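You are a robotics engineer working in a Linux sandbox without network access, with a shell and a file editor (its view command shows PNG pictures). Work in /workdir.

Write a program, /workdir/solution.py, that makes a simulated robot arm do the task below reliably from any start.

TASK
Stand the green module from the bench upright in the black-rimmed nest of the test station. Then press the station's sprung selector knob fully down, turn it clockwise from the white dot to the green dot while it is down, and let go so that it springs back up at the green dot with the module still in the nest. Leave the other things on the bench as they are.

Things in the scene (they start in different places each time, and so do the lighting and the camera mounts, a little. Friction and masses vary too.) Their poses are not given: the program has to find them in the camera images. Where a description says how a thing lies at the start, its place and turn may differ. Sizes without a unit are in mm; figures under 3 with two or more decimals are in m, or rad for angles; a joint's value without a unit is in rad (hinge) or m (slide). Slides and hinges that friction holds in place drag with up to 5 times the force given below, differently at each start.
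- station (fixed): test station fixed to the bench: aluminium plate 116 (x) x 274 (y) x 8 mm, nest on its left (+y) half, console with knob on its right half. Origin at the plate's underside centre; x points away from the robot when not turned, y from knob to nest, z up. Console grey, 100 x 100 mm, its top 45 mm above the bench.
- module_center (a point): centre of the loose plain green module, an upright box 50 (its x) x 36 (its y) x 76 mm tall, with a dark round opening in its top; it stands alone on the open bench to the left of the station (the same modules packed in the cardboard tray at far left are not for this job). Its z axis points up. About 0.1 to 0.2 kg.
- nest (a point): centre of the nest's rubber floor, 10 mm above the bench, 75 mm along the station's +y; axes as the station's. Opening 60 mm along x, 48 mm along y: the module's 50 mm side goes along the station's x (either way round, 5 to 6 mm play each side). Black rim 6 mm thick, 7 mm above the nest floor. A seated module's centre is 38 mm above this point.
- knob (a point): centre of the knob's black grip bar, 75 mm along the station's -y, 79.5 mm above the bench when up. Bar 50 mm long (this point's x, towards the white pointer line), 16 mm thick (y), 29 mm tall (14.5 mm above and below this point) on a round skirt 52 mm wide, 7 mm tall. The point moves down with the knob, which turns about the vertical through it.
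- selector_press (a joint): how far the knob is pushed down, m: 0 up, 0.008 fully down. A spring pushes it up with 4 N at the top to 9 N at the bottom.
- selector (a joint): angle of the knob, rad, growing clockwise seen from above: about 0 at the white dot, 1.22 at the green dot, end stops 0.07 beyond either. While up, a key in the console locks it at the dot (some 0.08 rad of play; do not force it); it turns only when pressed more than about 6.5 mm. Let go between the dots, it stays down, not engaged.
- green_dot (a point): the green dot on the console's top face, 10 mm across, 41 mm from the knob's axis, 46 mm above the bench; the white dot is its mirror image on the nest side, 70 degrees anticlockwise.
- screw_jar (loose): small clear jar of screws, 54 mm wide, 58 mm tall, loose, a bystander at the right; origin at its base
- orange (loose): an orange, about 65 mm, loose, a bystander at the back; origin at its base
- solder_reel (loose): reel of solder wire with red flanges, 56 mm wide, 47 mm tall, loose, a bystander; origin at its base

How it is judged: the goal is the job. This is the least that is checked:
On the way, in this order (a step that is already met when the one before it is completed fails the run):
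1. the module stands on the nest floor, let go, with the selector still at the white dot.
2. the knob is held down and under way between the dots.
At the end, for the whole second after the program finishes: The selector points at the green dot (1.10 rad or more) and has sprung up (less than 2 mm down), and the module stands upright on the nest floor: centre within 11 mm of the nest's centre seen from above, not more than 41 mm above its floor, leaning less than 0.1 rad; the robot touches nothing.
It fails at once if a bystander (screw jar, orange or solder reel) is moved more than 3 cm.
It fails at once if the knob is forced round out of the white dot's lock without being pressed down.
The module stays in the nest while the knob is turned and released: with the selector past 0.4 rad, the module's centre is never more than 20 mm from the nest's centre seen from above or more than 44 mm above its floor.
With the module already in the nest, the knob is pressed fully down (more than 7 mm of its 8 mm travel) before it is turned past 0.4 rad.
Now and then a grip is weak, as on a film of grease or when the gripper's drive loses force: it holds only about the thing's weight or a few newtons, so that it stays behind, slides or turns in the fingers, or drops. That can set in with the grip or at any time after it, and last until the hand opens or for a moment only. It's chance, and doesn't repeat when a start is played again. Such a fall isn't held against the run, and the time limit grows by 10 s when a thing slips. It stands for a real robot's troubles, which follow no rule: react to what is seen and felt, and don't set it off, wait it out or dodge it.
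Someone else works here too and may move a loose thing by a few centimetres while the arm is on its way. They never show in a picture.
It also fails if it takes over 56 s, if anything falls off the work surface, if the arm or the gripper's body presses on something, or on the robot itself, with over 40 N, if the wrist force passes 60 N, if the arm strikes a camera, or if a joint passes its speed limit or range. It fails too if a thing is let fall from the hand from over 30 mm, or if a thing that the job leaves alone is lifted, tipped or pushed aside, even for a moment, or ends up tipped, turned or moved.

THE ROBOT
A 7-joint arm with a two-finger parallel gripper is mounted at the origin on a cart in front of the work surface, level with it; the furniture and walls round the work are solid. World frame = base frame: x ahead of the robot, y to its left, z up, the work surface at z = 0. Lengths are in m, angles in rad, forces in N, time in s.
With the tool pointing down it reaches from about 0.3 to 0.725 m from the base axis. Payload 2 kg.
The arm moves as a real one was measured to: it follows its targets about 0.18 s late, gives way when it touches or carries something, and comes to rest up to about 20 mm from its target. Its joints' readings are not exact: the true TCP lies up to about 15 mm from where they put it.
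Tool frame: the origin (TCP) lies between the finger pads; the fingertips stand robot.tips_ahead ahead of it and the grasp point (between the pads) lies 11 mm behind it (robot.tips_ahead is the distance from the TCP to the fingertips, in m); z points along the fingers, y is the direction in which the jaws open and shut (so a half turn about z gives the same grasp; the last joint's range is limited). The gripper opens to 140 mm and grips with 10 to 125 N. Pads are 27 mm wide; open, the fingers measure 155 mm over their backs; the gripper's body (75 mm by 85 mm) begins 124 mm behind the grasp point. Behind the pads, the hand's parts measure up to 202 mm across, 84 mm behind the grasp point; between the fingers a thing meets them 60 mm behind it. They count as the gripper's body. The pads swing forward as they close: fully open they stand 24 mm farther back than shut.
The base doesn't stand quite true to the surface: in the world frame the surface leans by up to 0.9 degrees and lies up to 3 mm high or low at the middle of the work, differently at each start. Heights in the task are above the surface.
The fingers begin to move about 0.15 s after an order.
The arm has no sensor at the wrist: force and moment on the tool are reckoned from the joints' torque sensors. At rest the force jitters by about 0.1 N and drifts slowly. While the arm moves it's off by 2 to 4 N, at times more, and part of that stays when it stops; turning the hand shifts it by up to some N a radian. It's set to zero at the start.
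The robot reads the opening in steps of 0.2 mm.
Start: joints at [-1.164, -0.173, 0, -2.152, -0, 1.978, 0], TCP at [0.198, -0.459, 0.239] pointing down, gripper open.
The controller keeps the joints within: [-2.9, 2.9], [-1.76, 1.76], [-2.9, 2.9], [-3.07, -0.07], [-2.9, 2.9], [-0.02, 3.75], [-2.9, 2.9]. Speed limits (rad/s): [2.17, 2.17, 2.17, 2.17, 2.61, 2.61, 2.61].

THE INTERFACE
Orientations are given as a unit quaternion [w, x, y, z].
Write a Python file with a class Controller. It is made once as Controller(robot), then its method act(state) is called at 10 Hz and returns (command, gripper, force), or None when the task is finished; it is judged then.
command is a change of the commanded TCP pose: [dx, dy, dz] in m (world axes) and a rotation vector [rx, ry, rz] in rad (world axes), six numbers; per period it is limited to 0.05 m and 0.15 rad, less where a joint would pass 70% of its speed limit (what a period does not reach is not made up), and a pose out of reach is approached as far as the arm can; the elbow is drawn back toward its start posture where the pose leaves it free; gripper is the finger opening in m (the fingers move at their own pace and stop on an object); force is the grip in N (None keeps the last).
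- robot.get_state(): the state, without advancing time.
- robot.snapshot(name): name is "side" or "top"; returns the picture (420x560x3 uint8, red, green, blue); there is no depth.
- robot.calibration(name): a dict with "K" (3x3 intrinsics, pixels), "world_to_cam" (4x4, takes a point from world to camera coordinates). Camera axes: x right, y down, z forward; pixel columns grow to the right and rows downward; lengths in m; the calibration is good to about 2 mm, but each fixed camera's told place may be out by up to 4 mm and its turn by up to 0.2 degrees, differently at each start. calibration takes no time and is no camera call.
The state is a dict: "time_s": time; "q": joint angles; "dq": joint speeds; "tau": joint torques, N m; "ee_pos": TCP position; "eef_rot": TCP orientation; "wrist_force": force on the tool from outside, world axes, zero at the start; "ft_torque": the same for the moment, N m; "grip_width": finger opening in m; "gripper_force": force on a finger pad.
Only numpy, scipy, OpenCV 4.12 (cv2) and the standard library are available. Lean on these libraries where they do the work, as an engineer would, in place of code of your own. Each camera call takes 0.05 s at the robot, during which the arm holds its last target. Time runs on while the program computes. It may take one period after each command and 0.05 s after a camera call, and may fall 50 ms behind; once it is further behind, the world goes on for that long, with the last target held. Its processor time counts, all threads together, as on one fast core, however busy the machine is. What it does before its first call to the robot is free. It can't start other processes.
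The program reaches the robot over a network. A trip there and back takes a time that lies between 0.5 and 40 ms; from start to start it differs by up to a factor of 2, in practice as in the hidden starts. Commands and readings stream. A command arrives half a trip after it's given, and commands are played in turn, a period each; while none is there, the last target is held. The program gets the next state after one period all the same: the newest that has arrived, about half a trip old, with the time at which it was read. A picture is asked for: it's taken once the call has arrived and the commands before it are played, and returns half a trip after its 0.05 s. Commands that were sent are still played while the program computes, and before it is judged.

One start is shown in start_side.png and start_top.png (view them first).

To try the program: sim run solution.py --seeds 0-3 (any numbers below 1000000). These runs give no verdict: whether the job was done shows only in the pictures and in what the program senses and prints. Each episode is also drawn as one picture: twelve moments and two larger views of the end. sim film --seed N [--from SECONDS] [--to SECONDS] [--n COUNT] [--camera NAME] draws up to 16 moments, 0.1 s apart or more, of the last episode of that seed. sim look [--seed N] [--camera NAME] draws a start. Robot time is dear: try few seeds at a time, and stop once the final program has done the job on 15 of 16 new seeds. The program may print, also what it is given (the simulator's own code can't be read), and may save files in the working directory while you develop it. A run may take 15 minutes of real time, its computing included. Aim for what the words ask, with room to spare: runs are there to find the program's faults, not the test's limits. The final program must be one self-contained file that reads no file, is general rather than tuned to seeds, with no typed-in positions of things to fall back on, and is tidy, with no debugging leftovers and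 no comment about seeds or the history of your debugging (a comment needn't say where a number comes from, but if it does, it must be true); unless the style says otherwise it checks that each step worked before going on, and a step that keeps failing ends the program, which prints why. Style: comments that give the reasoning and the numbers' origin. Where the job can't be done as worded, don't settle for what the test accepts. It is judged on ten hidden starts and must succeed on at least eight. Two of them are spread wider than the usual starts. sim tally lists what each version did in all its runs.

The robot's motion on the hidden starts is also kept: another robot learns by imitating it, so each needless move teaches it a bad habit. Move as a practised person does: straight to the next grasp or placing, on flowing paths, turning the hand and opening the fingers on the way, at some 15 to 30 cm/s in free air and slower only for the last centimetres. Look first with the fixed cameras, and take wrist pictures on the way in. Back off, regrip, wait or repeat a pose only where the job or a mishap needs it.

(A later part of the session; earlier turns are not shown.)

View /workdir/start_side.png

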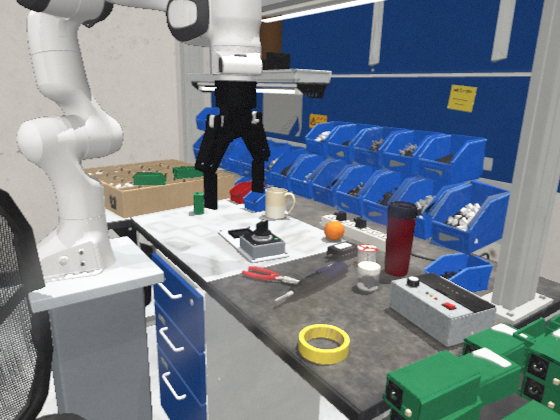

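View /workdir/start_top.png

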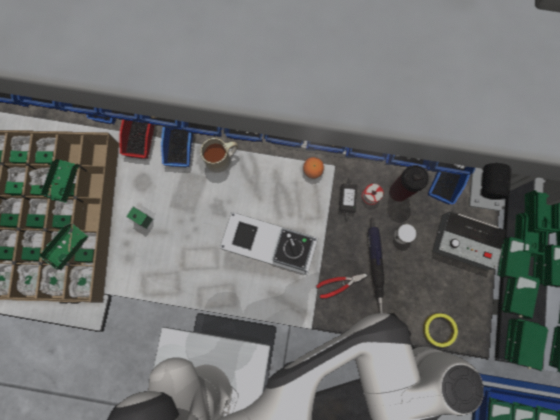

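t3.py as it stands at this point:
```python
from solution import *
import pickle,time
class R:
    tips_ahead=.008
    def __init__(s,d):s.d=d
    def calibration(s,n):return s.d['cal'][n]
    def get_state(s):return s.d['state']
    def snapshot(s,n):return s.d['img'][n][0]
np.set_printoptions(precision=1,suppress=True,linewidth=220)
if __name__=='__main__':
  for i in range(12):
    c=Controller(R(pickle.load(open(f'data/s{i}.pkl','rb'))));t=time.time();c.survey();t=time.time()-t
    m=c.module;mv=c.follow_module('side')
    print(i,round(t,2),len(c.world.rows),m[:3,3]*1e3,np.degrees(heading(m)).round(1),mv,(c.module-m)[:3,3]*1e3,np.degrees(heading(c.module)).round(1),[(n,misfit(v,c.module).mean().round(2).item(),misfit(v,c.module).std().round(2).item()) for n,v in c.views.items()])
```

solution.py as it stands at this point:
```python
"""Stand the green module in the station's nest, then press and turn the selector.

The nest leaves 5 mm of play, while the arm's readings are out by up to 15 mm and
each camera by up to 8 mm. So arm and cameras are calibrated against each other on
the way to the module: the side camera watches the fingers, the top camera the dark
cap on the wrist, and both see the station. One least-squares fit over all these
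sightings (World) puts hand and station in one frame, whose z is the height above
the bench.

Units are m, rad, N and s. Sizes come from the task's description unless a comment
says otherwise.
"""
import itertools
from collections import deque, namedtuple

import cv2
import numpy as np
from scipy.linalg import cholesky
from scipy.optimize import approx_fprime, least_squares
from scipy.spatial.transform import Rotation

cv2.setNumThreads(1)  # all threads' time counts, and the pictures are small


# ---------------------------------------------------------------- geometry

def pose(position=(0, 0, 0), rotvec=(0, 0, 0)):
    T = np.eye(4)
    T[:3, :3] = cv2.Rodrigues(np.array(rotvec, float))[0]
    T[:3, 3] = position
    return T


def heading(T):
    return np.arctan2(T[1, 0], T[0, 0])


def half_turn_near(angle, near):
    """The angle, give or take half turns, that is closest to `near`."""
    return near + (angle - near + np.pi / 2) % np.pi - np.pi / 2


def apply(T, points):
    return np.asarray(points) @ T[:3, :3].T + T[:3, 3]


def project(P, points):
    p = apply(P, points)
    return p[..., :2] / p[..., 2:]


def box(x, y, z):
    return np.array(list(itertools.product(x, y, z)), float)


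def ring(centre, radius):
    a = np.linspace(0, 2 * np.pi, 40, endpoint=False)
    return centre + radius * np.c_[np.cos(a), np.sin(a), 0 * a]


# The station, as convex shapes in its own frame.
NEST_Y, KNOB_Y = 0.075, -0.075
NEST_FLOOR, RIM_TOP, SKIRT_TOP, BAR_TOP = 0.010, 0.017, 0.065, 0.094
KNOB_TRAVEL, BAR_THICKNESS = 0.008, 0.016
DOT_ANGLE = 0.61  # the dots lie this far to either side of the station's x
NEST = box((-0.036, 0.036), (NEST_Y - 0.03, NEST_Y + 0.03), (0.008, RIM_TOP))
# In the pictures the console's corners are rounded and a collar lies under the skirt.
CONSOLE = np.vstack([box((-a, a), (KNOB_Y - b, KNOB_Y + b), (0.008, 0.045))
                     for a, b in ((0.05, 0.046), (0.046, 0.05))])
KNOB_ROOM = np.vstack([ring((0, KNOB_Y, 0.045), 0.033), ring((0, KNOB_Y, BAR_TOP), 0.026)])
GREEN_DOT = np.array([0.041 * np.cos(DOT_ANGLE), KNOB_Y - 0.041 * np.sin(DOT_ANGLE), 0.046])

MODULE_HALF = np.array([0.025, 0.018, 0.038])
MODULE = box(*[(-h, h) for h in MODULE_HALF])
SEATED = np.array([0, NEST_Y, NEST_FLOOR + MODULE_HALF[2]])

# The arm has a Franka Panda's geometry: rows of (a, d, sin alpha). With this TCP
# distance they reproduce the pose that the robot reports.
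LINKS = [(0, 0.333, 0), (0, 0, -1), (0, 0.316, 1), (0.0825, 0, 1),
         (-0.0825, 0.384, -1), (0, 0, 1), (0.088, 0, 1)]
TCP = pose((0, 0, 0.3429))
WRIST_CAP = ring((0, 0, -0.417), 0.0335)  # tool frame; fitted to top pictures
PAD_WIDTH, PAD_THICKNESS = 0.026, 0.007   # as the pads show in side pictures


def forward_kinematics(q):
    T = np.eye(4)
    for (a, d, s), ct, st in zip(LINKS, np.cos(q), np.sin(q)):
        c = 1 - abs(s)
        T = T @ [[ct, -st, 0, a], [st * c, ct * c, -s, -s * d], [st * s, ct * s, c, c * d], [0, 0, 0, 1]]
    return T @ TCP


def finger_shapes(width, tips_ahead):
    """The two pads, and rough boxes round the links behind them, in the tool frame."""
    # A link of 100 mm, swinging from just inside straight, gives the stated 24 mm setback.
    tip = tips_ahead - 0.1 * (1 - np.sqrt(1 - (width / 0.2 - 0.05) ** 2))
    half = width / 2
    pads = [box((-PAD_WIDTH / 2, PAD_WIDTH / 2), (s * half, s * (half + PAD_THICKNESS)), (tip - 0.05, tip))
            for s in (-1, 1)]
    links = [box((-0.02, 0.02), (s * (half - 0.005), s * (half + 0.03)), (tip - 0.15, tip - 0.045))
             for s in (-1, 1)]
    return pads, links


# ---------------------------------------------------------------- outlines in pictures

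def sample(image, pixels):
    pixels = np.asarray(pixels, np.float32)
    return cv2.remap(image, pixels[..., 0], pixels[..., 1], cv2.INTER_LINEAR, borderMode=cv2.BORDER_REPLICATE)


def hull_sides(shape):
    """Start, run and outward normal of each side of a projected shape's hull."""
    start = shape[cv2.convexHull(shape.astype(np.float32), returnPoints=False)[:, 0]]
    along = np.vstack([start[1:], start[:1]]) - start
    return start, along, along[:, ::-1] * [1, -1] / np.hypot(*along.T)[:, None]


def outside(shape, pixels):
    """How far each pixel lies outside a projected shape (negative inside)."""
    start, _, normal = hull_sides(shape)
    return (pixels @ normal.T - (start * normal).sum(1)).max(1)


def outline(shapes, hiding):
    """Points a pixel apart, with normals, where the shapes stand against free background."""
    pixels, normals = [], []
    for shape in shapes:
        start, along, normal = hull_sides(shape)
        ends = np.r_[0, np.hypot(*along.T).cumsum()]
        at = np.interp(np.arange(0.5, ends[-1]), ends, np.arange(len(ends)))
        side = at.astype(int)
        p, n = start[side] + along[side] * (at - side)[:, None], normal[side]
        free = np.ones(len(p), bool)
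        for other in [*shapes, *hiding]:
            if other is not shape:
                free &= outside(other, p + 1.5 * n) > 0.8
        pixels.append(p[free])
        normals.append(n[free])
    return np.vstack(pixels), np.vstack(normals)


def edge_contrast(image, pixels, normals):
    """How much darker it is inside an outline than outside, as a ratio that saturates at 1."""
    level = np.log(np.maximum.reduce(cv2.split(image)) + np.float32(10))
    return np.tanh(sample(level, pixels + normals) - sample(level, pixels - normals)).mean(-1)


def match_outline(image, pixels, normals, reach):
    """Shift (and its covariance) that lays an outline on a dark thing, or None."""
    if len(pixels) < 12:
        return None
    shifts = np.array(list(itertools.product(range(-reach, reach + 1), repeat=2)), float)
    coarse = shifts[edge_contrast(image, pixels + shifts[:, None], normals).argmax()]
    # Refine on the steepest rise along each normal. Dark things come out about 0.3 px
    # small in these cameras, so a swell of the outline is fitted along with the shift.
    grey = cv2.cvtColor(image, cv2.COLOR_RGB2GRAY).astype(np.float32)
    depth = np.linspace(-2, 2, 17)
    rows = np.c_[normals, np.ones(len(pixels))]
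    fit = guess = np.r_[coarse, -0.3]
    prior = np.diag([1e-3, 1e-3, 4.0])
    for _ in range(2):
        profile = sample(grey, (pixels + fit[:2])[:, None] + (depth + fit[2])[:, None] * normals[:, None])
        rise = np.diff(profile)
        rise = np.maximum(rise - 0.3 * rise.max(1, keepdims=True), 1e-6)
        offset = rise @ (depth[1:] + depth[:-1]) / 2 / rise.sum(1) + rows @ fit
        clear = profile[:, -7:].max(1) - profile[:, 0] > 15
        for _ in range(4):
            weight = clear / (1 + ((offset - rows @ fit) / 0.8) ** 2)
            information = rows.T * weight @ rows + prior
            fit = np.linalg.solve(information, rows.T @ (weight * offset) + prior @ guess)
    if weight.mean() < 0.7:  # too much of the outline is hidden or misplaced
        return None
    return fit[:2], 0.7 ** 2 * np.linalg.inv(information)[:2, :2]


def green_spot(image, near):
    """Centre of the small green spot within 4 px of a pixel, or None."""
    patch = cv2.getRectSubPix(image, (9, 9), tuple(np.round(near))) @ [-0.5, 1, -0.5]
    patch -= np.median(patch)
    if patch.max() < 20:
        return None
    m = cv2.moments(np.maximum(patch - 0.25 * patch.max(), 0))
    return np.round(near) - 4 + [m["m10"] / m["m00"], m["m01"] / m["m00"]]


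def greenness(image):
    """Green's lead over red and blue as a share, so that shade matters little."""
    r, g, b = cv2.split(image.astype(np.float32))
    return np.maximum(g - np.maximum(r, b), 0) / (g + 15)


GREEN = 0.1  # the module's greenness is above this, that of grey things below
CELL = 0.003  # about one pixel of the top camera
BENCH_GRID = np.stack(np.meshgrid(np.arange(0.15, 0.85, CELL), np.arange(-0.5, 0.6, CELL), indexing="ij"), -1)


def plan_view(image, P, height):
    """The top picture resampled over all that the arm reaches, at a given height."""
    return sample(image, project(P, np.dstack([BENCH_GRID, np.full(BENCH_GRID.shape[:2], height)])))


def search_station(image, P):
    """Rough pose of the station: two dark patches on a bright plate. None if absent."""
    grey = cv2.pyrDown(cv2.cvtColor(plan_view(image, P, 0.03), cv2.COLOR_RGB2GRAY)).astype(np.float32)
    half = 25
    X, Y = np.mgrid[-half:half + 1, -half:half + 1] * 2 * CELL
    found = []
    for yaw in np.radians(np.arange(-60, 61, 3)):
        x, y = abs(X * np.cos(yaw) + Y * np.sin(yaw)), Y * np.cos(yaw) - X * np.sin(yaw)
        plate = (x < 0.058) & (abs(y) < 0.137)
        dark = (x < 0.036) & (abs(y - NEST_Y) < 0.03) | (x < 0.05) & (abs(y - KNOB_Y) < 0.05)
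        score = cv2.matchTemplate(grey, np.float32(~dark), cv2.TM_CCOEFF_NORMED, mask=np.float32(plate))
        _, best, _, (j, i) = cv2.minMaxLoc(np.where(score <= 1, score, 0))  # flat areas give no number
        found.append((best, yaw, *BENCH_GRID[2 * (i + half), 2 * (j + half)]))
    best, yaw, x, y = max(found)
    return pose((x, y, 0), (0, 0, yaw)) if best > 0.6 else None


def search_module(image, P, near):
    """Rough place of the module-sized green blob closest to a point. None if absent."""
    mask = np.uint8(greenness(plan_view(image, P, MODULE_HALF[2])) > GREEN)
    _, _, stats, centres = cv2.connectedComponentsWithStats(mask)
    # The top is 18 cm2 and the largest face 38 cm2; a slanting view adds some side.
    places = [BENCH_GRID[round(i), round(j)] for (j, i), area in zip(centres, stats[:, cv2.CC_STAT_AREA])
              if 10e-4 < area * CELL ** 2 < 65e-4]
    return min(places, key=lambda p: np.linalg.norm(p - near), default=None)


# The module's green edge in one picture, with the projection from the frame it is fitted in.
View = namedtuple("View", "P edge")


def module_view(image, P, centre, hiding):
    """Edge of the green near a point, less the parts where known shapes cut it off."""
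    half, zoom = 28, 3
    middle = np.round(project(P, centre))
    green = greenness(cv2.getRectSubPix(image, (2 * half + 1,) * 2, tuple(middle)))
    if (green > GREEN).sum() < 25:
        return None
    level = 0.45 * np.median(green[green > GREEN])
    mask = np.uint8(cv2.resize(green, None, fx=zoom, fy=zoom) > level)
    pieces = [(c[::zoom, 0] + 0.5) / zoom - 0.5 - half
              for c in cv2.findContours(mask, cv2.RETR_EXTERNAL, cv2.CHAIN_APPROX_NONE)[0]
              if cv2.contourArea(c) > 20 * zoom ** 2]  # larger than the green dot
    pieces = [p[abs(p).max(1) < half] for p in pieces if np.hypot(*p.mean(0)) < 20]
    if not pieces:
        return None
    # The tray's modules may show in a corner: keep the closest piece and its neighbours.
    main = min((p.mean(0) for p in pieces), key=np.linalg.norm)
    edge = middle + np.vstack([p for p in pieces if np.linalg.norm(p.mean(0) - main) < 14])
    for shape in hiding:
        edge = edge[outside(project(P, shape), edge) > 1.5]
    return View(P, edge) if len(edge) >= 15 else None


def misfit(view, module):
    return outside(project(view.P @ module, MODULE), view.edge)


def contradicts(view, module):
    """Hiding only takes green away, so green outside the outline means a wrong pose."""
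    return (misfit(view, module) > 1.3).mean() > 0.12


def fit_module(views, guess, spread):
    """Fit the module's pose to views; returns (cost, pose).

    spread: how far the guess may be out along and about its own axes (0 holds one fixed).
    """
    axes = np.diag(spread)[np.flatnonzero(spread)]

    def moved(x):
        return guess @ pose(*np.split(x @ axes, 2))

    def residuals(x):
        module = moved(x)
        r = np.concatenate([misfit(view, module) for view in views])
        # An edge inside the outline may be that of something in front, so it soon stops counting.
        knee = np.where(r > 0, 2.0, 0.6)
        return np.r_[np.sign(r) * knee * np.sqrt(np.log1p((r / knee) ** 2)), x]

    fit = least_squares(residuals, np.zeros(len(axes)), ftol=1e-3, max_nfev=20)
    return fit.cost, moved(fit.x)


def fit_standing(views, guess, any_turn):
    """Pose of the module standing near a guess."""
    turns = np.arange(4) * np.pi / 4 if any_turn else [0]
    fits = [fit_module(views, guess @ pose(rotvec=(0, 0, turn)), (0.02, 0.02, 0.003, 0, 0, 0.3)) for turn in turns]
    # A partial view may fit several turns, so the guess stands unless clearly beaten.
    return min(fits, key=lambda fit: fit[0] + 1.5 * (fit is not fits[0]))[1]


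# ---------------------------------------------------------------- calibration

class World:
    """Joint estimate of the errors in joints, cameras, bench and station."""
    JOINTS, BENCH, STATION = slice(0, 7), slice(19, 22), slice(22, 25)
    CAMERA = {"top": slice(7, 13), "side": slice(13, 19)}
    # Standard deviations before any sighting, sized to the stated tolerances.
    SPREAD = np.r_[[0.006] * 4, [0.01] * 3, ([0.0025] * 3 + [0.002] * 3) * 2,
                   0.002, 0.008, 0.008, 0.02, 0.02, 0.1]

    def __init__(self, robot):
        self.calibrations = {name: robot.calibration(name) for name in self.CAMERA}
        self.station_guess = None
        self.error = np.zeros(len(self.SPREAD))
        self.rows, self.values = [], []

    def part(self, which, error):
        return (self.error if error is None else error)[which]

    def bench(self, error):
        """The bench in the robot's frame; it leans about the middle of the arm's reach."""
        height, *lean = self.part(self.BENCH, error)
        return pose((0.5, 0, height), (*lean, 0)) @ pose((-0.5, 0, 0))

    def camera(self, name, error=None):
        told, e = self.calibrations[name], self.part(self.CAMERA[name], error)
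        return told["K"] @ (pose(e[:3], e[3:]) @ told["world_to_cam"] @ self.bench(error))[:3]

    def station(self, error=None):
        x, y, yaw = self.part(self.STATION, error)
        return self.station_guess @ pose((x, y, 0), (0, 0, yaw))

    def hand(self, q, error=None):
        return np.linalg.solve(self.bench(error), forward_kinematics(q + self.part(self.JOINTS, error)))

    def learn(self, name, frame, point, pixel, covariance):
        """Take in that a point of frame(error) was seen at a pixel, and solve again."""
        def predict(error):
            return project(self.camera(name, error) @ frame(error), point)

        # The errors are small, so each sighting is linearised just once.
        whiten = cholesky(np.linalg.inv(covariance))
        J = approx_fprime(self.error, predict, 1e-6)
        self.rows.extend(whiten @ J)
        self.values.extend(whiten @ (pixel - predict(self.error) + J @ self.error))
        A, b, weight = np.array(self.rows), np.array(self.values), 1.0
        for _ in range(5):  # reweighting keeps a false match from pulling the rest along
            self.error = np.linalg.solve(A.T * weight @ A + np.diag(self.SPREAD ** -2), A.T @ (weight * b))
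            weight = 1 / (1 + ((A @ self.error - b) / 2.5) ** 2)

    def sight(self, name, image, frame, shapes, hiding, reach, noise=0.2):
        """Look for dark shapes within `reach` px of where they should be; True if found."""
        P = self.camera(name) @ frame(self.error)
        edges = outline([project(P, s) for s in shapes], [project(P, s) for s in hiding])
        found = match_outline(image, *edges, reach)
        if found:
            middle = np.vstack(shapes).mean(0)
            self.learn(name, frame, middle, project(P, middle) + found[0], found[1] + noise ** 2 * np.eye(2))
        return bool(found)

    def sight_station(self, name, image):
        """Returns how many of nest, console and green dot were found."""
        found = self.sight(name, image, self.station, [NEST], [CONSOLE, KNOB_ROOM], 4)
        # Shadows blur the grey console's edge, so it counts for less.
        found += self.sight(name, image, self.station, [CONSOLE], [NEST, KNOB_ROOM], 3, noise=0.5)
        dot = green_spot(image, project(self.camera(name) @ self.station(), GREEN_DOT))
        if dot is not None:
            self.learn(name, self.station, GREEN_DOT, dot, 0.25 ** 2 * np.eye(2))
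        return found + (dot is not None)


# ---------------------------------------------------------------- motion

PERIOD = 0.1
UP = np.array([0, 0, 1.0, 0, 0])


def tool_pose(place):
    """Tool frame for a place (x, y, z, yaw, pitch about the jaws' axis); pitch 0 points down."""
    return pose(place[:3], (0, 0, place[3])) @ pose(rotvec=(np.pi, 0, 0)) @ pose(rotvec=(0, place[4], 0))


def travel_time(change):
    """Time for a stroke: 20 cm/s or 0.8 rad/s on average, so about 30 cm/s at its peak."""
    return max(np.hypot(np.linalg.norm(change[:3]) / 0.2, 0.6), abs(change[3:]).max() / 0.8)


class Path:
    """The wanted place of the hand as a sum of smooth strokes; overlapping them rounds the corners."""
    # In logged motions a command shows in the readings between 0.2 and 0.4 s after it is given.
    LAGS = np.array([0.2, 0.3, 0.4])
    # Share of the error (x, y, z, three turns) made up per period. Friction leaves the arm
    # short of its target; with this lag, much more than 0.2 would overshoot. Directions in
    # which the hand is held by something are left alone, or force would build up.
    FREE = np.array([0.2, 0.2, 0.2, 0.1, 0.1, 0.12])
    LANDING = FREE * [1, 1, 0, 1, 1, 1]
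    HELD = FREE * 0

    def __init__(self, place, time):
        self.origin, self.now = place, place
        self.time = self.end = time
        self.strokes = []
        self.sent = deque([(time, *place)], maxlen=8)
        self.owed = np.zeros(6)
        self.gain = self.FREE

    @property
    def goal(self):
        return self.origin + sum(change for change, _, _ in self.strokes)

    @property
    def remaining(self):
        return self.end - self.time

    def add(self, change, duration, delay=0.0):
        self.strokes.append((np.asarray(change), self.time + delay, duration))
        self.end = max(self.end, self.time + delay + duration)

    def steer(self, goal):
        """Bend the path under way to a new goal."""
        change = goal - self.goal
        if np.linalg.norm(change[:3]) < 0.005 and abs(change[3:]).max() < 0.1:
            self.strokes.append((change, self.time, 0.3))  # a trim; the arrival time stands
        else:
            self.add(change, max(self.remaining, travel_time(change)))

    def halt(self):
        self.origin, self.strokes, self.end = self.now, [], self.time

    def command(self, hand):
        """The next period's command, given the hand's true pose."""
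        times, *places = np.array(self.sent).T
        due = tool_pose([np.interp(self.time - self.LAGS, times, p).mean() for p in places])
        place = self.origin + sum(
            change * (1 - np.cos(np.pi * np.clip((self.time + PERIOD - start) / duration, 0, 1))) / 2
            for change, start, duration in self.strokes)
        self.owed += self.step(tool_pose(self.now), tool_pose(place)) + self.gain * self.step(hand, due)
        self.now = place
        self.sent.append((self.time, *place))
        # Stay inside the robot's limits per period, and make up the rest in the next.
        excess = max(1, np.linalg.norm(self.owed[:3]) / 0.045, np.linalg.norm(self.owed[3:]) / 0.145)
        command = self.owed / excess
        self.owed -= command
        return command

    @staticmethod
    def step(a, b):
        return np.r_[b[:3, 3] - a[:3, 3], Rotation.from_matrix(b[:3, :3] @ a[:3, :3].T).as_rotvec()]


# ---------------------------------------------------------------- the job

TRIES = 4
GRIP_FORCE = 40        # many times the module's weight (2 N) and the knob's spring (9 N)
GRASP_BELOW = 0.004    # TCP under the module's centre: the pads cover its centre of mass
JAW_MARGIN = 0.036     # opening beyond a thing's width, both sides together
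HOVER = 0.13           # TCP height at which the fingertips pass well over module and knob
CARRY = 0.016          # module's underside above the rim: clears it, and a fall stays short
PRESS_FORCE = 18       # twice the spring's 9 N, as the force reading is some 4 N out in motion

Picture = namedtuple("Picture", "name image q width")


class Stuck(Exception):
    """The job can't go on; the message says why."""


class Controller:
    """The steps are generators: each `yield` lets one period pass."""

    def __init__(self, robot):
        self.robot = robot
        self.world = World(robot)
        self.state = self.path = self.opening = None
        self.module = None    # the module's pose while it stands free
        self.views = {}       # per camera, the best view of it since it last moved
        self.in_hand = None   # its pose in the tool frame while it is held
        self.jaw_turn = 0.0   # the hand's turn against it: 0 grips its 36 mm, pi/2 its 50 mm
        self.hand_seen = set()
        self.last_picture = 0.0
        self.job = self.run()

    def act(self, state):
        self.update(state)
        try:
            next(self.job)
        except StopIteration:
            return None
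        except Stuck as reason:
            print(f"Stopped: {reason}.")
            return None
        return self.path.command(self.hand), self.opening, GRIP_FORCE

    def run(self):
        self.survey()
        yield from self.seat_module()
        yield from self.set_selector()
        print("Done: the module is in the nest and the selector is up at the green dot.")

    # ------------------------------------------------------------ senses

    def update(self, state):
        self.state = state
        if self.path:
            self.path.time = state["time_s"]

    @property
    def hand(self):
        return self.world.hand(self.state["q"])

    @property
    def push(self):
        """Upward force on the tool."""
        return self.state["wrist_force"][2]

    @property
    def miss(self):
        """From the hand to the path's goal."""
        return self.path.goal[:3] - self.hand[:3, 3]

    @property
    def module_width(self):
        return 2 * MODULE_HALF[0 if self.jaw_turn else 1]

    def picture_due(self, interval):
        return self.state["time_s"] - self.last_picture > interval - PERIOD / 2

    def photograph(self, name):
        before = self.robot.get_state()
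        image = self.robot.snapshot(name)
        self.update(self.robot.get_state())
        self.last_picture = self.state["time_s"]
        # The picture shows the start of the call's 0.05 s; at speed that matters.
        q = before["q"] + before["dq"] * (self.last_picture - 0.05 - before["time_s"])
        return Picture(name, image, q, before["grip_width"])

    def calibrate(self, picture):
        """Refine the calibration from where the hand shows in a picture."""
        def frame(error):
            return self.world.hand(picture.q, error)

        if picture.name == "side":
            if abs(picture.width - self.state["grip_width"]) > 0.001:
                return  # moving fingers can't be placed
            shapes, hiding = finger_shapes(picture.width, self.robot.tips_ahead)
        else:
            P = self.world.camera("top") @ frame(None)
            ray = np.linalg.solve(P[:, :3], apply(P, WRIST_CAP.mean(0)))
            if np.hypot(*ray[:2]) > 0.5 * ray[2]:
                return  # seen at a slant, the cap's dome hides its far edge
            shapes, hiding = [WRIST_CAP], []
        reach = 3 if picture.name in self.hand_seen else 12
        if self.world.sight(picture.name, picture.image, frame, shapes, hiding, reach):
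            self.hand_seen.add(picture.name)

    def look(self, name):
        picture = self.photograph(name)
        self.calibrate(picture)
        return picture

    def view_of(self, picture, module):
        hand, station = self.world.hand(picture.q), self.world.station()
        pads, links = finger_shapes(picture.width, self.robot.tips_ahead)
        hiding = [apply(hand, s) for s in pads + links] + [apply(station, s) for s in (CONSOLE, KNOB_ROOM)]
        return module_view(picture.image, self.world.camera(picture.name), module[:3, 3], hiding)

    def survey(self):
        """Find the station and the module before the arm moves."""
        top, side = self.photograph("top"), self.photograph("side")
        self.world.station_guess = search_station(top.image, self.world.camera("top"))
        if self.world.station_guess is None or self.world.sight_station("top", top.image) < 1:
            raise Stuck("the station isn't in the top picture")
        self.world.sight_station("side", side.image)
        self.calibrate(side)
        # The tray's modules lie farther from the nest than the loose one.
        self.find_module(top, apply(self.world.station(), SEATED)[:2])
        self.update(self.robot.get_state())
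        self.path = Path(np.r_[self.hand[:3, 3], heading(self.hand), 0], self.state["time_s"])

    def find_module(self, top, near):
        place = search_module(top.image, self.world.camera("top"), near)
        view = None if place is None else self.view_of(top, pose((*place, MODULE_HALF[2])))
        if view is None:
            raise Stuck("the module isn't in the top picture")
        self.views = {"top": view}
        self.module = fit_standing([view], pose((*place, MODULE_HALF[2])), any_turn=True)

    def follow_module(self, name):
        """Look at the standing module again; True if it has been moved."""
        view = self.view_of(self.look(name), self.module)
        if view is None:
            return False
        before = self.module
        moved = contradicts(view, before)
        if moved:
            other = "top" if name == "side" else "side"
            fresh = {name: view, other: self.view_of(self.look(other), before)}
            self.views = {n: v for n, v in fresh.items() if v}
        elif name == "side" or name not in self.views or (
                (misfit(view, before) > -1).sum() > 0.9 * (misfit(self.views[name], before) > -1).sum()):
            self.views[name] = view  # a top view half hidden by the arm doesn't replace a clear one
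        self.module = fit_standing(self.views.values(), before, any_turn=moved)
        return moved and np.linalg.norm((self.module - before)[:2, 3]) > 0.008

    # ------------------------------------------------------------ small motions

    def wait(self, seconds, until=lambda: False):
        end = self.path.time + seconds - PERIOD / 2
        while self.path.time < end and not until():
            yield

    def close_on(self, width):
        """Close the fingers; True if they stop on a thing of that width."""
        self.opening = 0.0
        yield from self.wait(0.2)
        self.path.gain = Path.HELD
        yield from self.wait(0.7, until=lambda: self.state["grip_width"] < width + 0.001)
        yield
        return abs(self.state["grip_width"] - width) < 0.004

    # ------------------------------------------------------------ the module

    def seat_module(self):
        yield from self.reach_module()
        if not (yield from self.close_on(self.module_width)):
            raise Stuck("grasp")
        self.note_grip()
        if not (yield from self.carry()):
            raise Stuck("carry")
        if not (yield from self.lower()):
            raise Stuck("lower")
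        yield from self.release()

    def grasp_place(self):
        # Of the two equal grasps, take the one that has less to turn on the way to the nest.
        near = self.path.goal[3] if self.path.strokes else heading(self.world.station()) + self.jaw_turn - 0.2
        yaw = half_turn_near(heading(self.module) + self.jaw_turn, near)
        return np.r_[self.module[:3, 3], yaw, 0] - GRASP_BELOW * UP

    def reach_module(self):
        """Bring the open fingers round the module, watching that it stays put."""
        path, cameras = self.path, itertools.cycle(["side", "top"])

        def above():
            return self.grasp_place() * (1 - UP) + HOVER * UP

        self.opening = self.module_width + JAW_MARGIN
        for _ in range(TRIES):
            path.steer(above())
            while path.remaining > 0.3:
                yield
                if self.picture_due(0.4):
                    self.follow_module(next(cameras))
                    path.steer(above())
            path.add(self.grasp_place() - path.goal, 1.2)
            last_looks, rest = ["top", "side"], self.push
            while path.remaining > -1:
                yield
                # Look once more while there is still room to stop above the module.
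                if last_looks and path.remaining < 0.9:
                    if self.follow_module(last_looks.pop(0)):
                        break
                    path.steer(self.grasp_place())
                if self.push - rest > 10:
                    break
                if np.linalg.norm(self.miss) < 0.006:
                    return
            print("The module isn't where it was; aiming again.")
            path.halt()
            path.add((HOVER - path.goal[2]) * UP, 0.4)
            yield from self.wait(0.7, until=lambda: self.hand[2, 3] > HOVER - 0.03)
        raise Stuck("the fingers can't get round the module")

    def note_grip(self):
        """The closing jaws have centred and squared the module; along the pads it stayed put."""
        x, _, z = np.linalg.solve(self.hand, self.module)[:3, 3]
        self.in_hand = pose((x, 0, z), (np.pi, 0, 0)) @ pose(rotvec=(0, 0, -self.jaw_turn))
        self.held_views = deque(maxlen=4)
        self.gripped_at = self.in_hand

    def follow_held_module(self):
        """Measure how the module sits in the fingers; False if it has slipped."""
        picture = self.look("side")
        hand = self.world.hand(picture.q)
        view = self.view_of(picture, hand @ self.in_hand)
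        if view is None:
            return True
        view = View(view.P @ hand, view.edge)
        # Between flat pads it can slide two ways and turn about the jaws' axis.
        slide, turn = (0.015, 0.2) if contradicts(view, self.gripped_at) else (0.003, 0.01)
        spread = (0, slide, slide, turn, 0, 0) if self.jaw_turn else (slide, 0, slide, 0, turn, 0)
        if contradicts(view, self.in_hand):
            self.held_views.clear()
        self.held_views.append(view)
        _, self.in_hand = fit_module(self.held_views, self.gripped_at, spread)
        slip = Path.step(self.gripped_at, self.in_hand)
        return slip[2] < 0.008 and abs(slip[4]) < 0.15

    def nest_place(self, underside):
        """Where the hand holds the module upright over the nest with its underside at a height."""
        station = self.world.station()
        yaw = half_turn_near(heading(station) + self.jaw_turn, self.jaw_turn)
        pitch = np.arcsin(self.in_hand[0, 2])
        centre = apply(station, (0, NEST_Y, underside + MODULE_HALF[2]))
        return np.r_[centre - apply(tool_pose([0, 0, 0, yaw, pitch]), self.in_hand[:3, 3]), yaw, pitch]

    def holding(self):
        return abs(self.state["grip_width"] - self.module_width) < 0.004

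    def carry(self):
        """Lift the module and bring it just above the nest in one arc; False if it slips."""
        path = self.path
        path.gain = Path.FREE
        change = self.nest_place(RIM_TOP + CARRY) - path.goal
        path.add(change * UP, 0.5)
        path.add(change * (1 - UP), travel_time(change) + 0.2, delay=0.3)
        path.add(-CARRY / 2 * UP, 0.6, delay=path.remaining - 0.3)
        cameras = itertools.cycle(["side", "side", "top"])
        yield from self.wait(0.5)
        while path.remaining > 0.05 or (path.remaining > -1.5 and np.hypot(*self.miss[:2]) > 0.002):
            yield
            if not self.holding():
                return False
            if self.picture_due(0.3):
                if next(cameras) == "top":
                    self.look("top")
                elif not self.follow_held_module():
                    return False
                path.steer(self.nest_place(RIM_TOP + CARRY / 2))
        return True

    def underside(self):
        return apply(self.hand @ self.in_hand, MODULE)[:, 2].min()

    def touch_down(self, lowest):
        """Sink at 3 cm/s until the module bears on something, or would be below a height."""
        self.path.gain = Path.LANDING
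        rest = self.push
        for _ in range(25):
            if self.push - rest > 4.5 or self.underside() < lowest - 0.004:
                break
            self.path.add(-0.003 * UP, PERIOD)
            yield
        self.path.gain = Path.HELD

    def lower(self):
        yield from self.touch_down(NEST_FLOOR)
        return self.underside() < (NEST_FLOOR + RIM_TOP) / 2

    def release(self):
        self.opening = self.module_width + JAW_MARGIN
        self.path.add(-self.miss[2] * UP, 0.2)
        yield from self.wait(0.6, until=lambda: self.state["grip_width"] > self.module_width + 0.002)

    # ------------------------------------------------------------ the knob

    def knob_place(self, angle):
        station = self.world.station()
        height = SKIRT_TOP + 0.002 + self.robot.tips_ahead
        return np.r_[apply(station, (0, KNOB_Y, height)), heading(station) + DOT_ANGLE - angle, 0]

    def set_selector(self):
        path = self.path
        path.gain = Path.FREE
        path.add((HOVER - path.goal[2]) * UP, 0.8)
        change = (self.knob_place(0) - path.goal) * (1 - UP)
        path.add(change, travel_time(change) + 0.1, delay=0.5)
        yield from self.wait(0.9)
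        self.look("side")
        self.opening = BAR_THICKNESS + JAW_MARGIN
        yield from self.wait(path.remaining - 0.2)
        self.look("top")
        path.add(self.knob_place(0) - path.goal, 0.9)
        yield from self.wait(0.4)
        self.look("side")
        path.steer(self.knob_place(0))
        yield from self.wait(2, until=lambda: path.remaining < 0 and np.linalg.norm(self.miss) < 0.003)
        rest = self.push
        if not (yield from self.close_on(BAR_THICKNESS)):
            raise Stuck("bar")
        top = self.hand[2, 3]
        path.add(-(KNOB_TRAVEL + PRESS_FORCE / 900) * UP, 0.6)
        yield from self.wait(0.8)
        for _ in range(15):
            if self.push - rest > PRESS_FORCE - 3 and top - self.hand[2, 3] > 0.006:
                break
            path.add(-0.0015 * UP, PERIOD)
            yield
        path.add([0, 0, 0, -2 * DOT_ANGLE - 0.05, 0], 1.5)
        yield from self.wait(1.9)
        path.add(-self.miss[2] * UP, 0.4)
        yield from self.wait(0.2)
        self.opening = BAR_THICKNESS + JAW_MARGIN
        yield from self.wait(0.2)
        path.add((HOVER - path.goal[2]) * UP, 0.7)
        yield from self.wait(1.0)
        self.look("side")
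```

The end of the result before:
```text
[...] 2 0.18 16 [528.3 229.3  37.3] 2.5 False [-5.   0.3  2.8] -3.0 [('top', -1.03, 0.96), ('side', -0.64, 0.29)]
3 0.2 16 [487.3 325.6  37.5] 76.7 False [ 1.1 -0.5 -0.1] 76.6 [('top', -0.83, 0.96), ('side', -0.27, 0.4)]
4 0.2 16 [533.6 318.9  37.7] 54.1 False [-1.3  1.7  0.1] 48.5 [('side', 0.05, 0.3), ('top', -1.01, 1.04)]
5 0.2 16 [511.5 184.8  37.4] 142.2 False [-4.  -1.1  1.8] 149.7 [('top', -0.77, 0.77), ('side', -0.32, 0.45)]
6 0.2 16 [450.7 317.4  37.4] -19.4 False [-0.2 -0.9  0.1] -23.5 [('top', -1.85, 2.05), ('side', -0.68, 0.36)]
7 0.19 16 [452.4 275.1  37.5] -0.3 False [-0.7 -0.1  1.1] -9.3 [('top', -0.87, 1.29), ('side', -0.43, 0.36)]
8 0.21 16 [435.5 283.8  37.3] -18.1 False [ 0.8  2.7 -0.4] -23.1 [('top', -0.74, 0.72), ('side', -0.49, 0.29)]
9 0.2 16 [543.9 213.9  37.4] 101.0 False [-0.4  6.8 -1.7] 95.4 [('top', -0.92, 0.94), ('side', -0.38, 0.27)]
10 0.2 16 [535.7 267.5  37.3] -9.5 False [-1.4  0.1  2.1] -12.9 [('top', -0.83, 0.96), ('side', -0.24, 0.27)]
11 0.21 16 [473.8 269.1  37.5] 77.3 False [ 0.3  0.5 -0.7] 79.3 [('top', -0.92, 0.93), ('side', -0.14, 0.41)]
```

```bash
cd /workdir; cat > t4.py <<'E'
from t3 import *
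def tile(img,v,m,g=False,h=14,z=10):
    c=np.round(project(v.P,m[:3,3]));p=cv2.getRectSubPix(img,(2*h+1,)*2,tuple(c))
    p=np.dstack([np.uint8(np.clip(greenness(p)*600,0,255))]*3) if g else p[...,::-1]
    im=cv2.resize(np.ascontiguousarray(p),None,fx=z,fy=z,interpolation=cv2.INTER_NEAREST);f=lambda a:np.round((a-c+h)*z+z/2-.5).astype(np.int32)
    cv2.polylines(im,[f(hull_sides(project(v.P@m,MODULE))[0])],True,(0,255,255))
    for a in v.edge: cv2.circle(im,tuple(f(a).tolist()),1,(0,0,255),-1)
    return im
if __name__=='__main__':
  A=[];B=[];C=[]
  for i in range(12):
    d=pickle.load(open(f'data/s{i}.pkl','rb'));c=Controller(R(d));c.survey()
    A.append(tile(d['img']['top'][0],c.views['top'],c.module));B.append(tile(d['img']['top'][0],c.views['top'],c.module,1));c.follow_module('side');C.append(tile(d['img']['side'][0],c.views['side'],c.module))
  cv2.imwrite('a.png',np.vstack([np.hstack(x) for x in (A[:6],B[:6],C[:6],A[6:],B[6:],C[6:])]))
E
python3 t4.py
```

View /workdir/a.png

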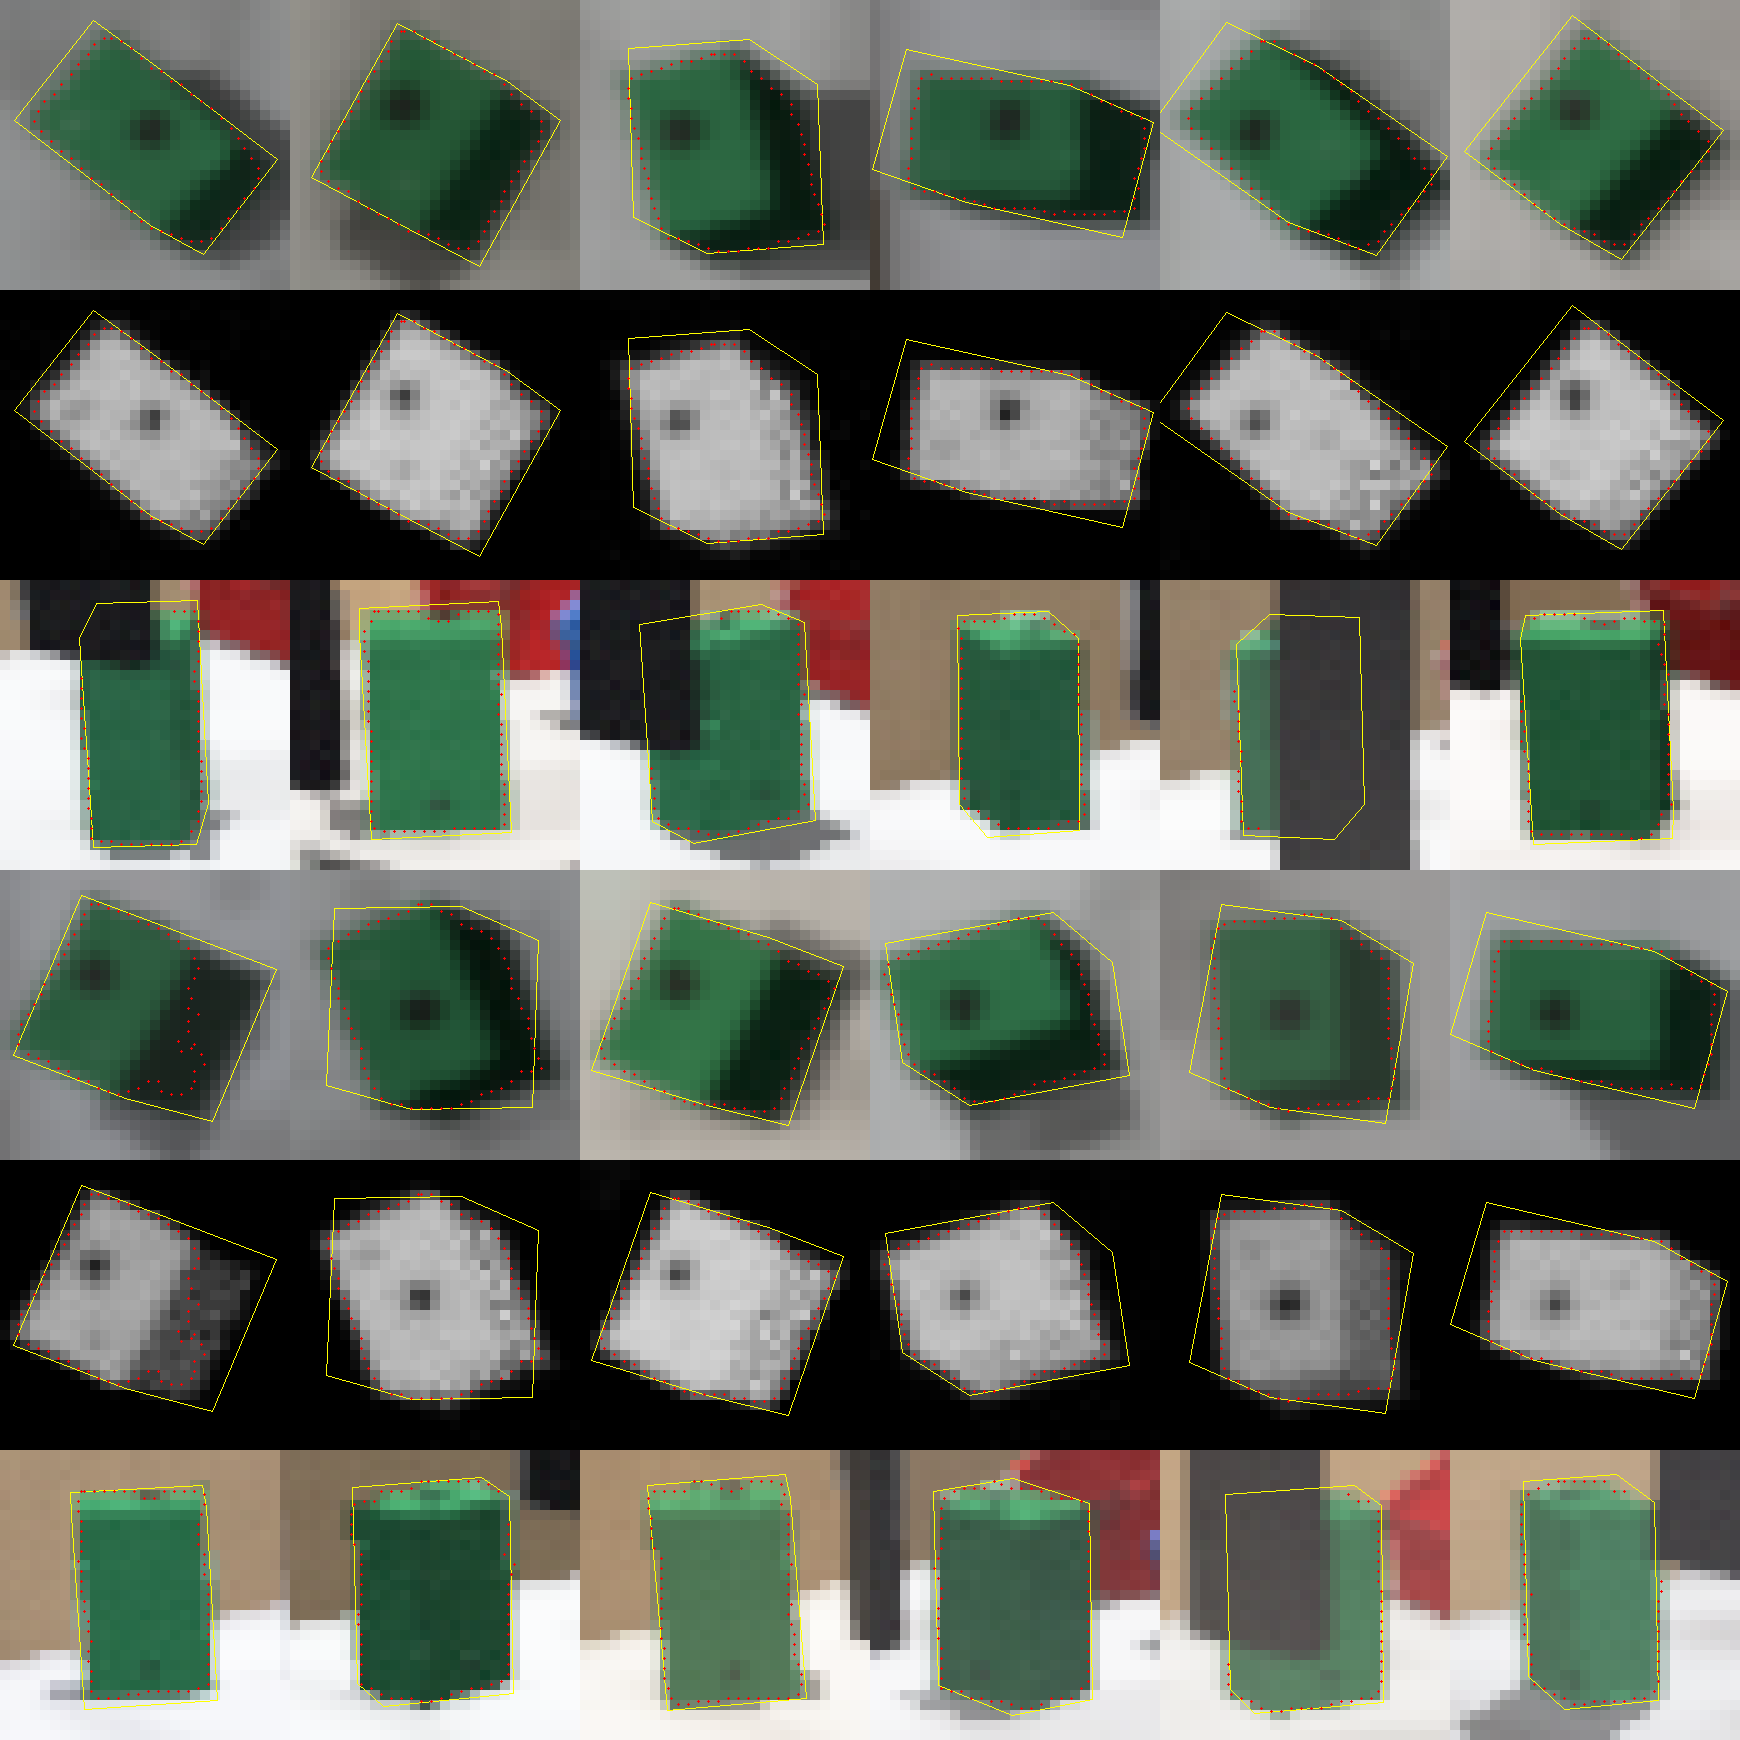

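```bash
cd /workdir; cat > ed.py <<'E'
def rep(*pairs):
    s=open('solution.py').read()
    for a,b in pairs:
        assert s.count(a)==1,(s.count(a),a)
        s=s.replace(a,b)
    open('solution.py','w').write(s)
def between(a,b,new):
    s=open('solution.py').read();i=s.index(a);j=s.index(b,i) if b else len(s)
    open('solution.py','w').write(s[:i]+new+s[j:])
E
python3 - <<'E'
from ed import *
rep(('MODULE = box(*[(-h, h) for h in MODULE_HALF])\n','''# Its upright edges, too, are slightly rounded.
MODULE = np.vstack([box(*[(-h, h) for h in MODULE_HALF - cut]) for cut in ((0.002, 0, 0), (0, 0.002, 0))])
'''),('"P edge")','"P shape edge")'),
('def module_view(image, P, centre, hiding):','def module_view(image, P, centre, hiding, from_above):'),
('''    green = greenness(cv2.getRectSubPix(image, (2 * half + 1,) * 2, tuple(middle)))
    if (green > GREEN).sum() < 25:
        return None
    level = 0.45 * np.median(green[green > GREEN])
''','''    patch = cv2.getRectSubPix(image, (2 * half + 1,) * 2, tuple(middle))
    green = greenness(patch)
    is_green = green > GREEN
    if is_green.sum() < 25:
        return None
    if from_above:  # the sides are nearly black from here, so go by the lit top face
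        green *= patch[..., 1]
        shape, level = MODULE[MODULE[:, 2] > 0], 0.6 * np.percentile(green[is_green], 75)
    else:
        shape, level = MODULE, 0.45 * np.median(green[is_green])
'''),('View(P, edge)','View(P, shape, edge)'),
('    return outside(project(view.P @ module, MODULE), view.edge)','''    """How far the green edge lies outside the module's outline; it is found some 0.4 px inside."""
    return outside(project(view.P @ module, view.shape), view.edge) + 0.4'''),
('module[:3, 3], hiding)','module[:3, 3], hiding,\n                           from_above=picture.name == "top")'),
('View(view.P @ hand, view.edge)','view._replace(P=view.P @ hand)'),
('GREEN = 0.1 ','GREEN = 0.08 '),('2.0, 0.6)','2.0, 0.8)'))
E
sed -i 's/v.P@m,MODULE/v.P@m,v.shape/' t4.py; python3 t3.py; python3 t4.py
```

View /workdir/a.png

```text
0 0.18 16 [362.6  93.9  36.2] 44.5 False [0. 0. 0.] 44.5 [('top', 128.85, 6.35)]
1 0.2 16 [639.3 -92.4  35.8] 119.6 False [0. 0. 0.] 119.6 [('top', 57.49, 5.82)]
2 0.18 16 [360.9 135.8  35.5] 44.0 False [0. 0. 0.] 44.0 [('top', 115.09, 6.08)]
3 0.2 16 [298.6 313.1  36.1] 22.5 False [0. 0. 0.] 22.5 [('top', 104.81, 4.79)]
4 0.21 16 [301.9 348.1  36.4] 14.9 False [0. 0. 0.] 14.9 [('top', 68.89, 5.46)]
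5 0.19 16 [345.8 115.8  35.9] 49.6 False [0. 0. 0.] 49.6 [('top', 92.67, 4.98)]
6 0.19 16 [239.9 319.1  36.3] 20.8 False [0. 0. 0.] 20.8 [('top', 92.32, 5.83)]
7 0.21 16 [213.1 257.   36. ] 8.8 False [0. 0. 0.] 8.8 [('top', 76.36, 6.4)]
8 0.19 16 [267.3 256.7  36.2] 12.2 False [0. 0. 0.] 12.2 [('top', 112.76, 6.05)]
9 0.2 16 [329.7 105.4  35.2] 40.7 False [0. 0. 0.] 40.7 [('top', 78.8, 4.69)]
10 0.19 16 [263.  305.9  36. ] 9.1 False [0. 0. 0.] 9.1 [('top', 53.06, 6.23)]
11 0.19 16 [195.1 248.6  35.7] 16.3 False [0. 0. 0.] 16.3 [('top', 52.73, 4.93)]
Traceback (most recent call last):
  File "/workdir/t4.py", line 13, in <module>
    A.append(tile(d['img']['top'][0],c.views['top'],c.module));B.append(tile(d['img']['top'][0],c.views['top'],c.module,1));c.follow_module('side');C.append(tile(d['img']['side'][0],c.views['side'],c.module))
                                                                                                                                                                                      ~~~~~~~^^^^^^^^
KeyError: 'side'
```

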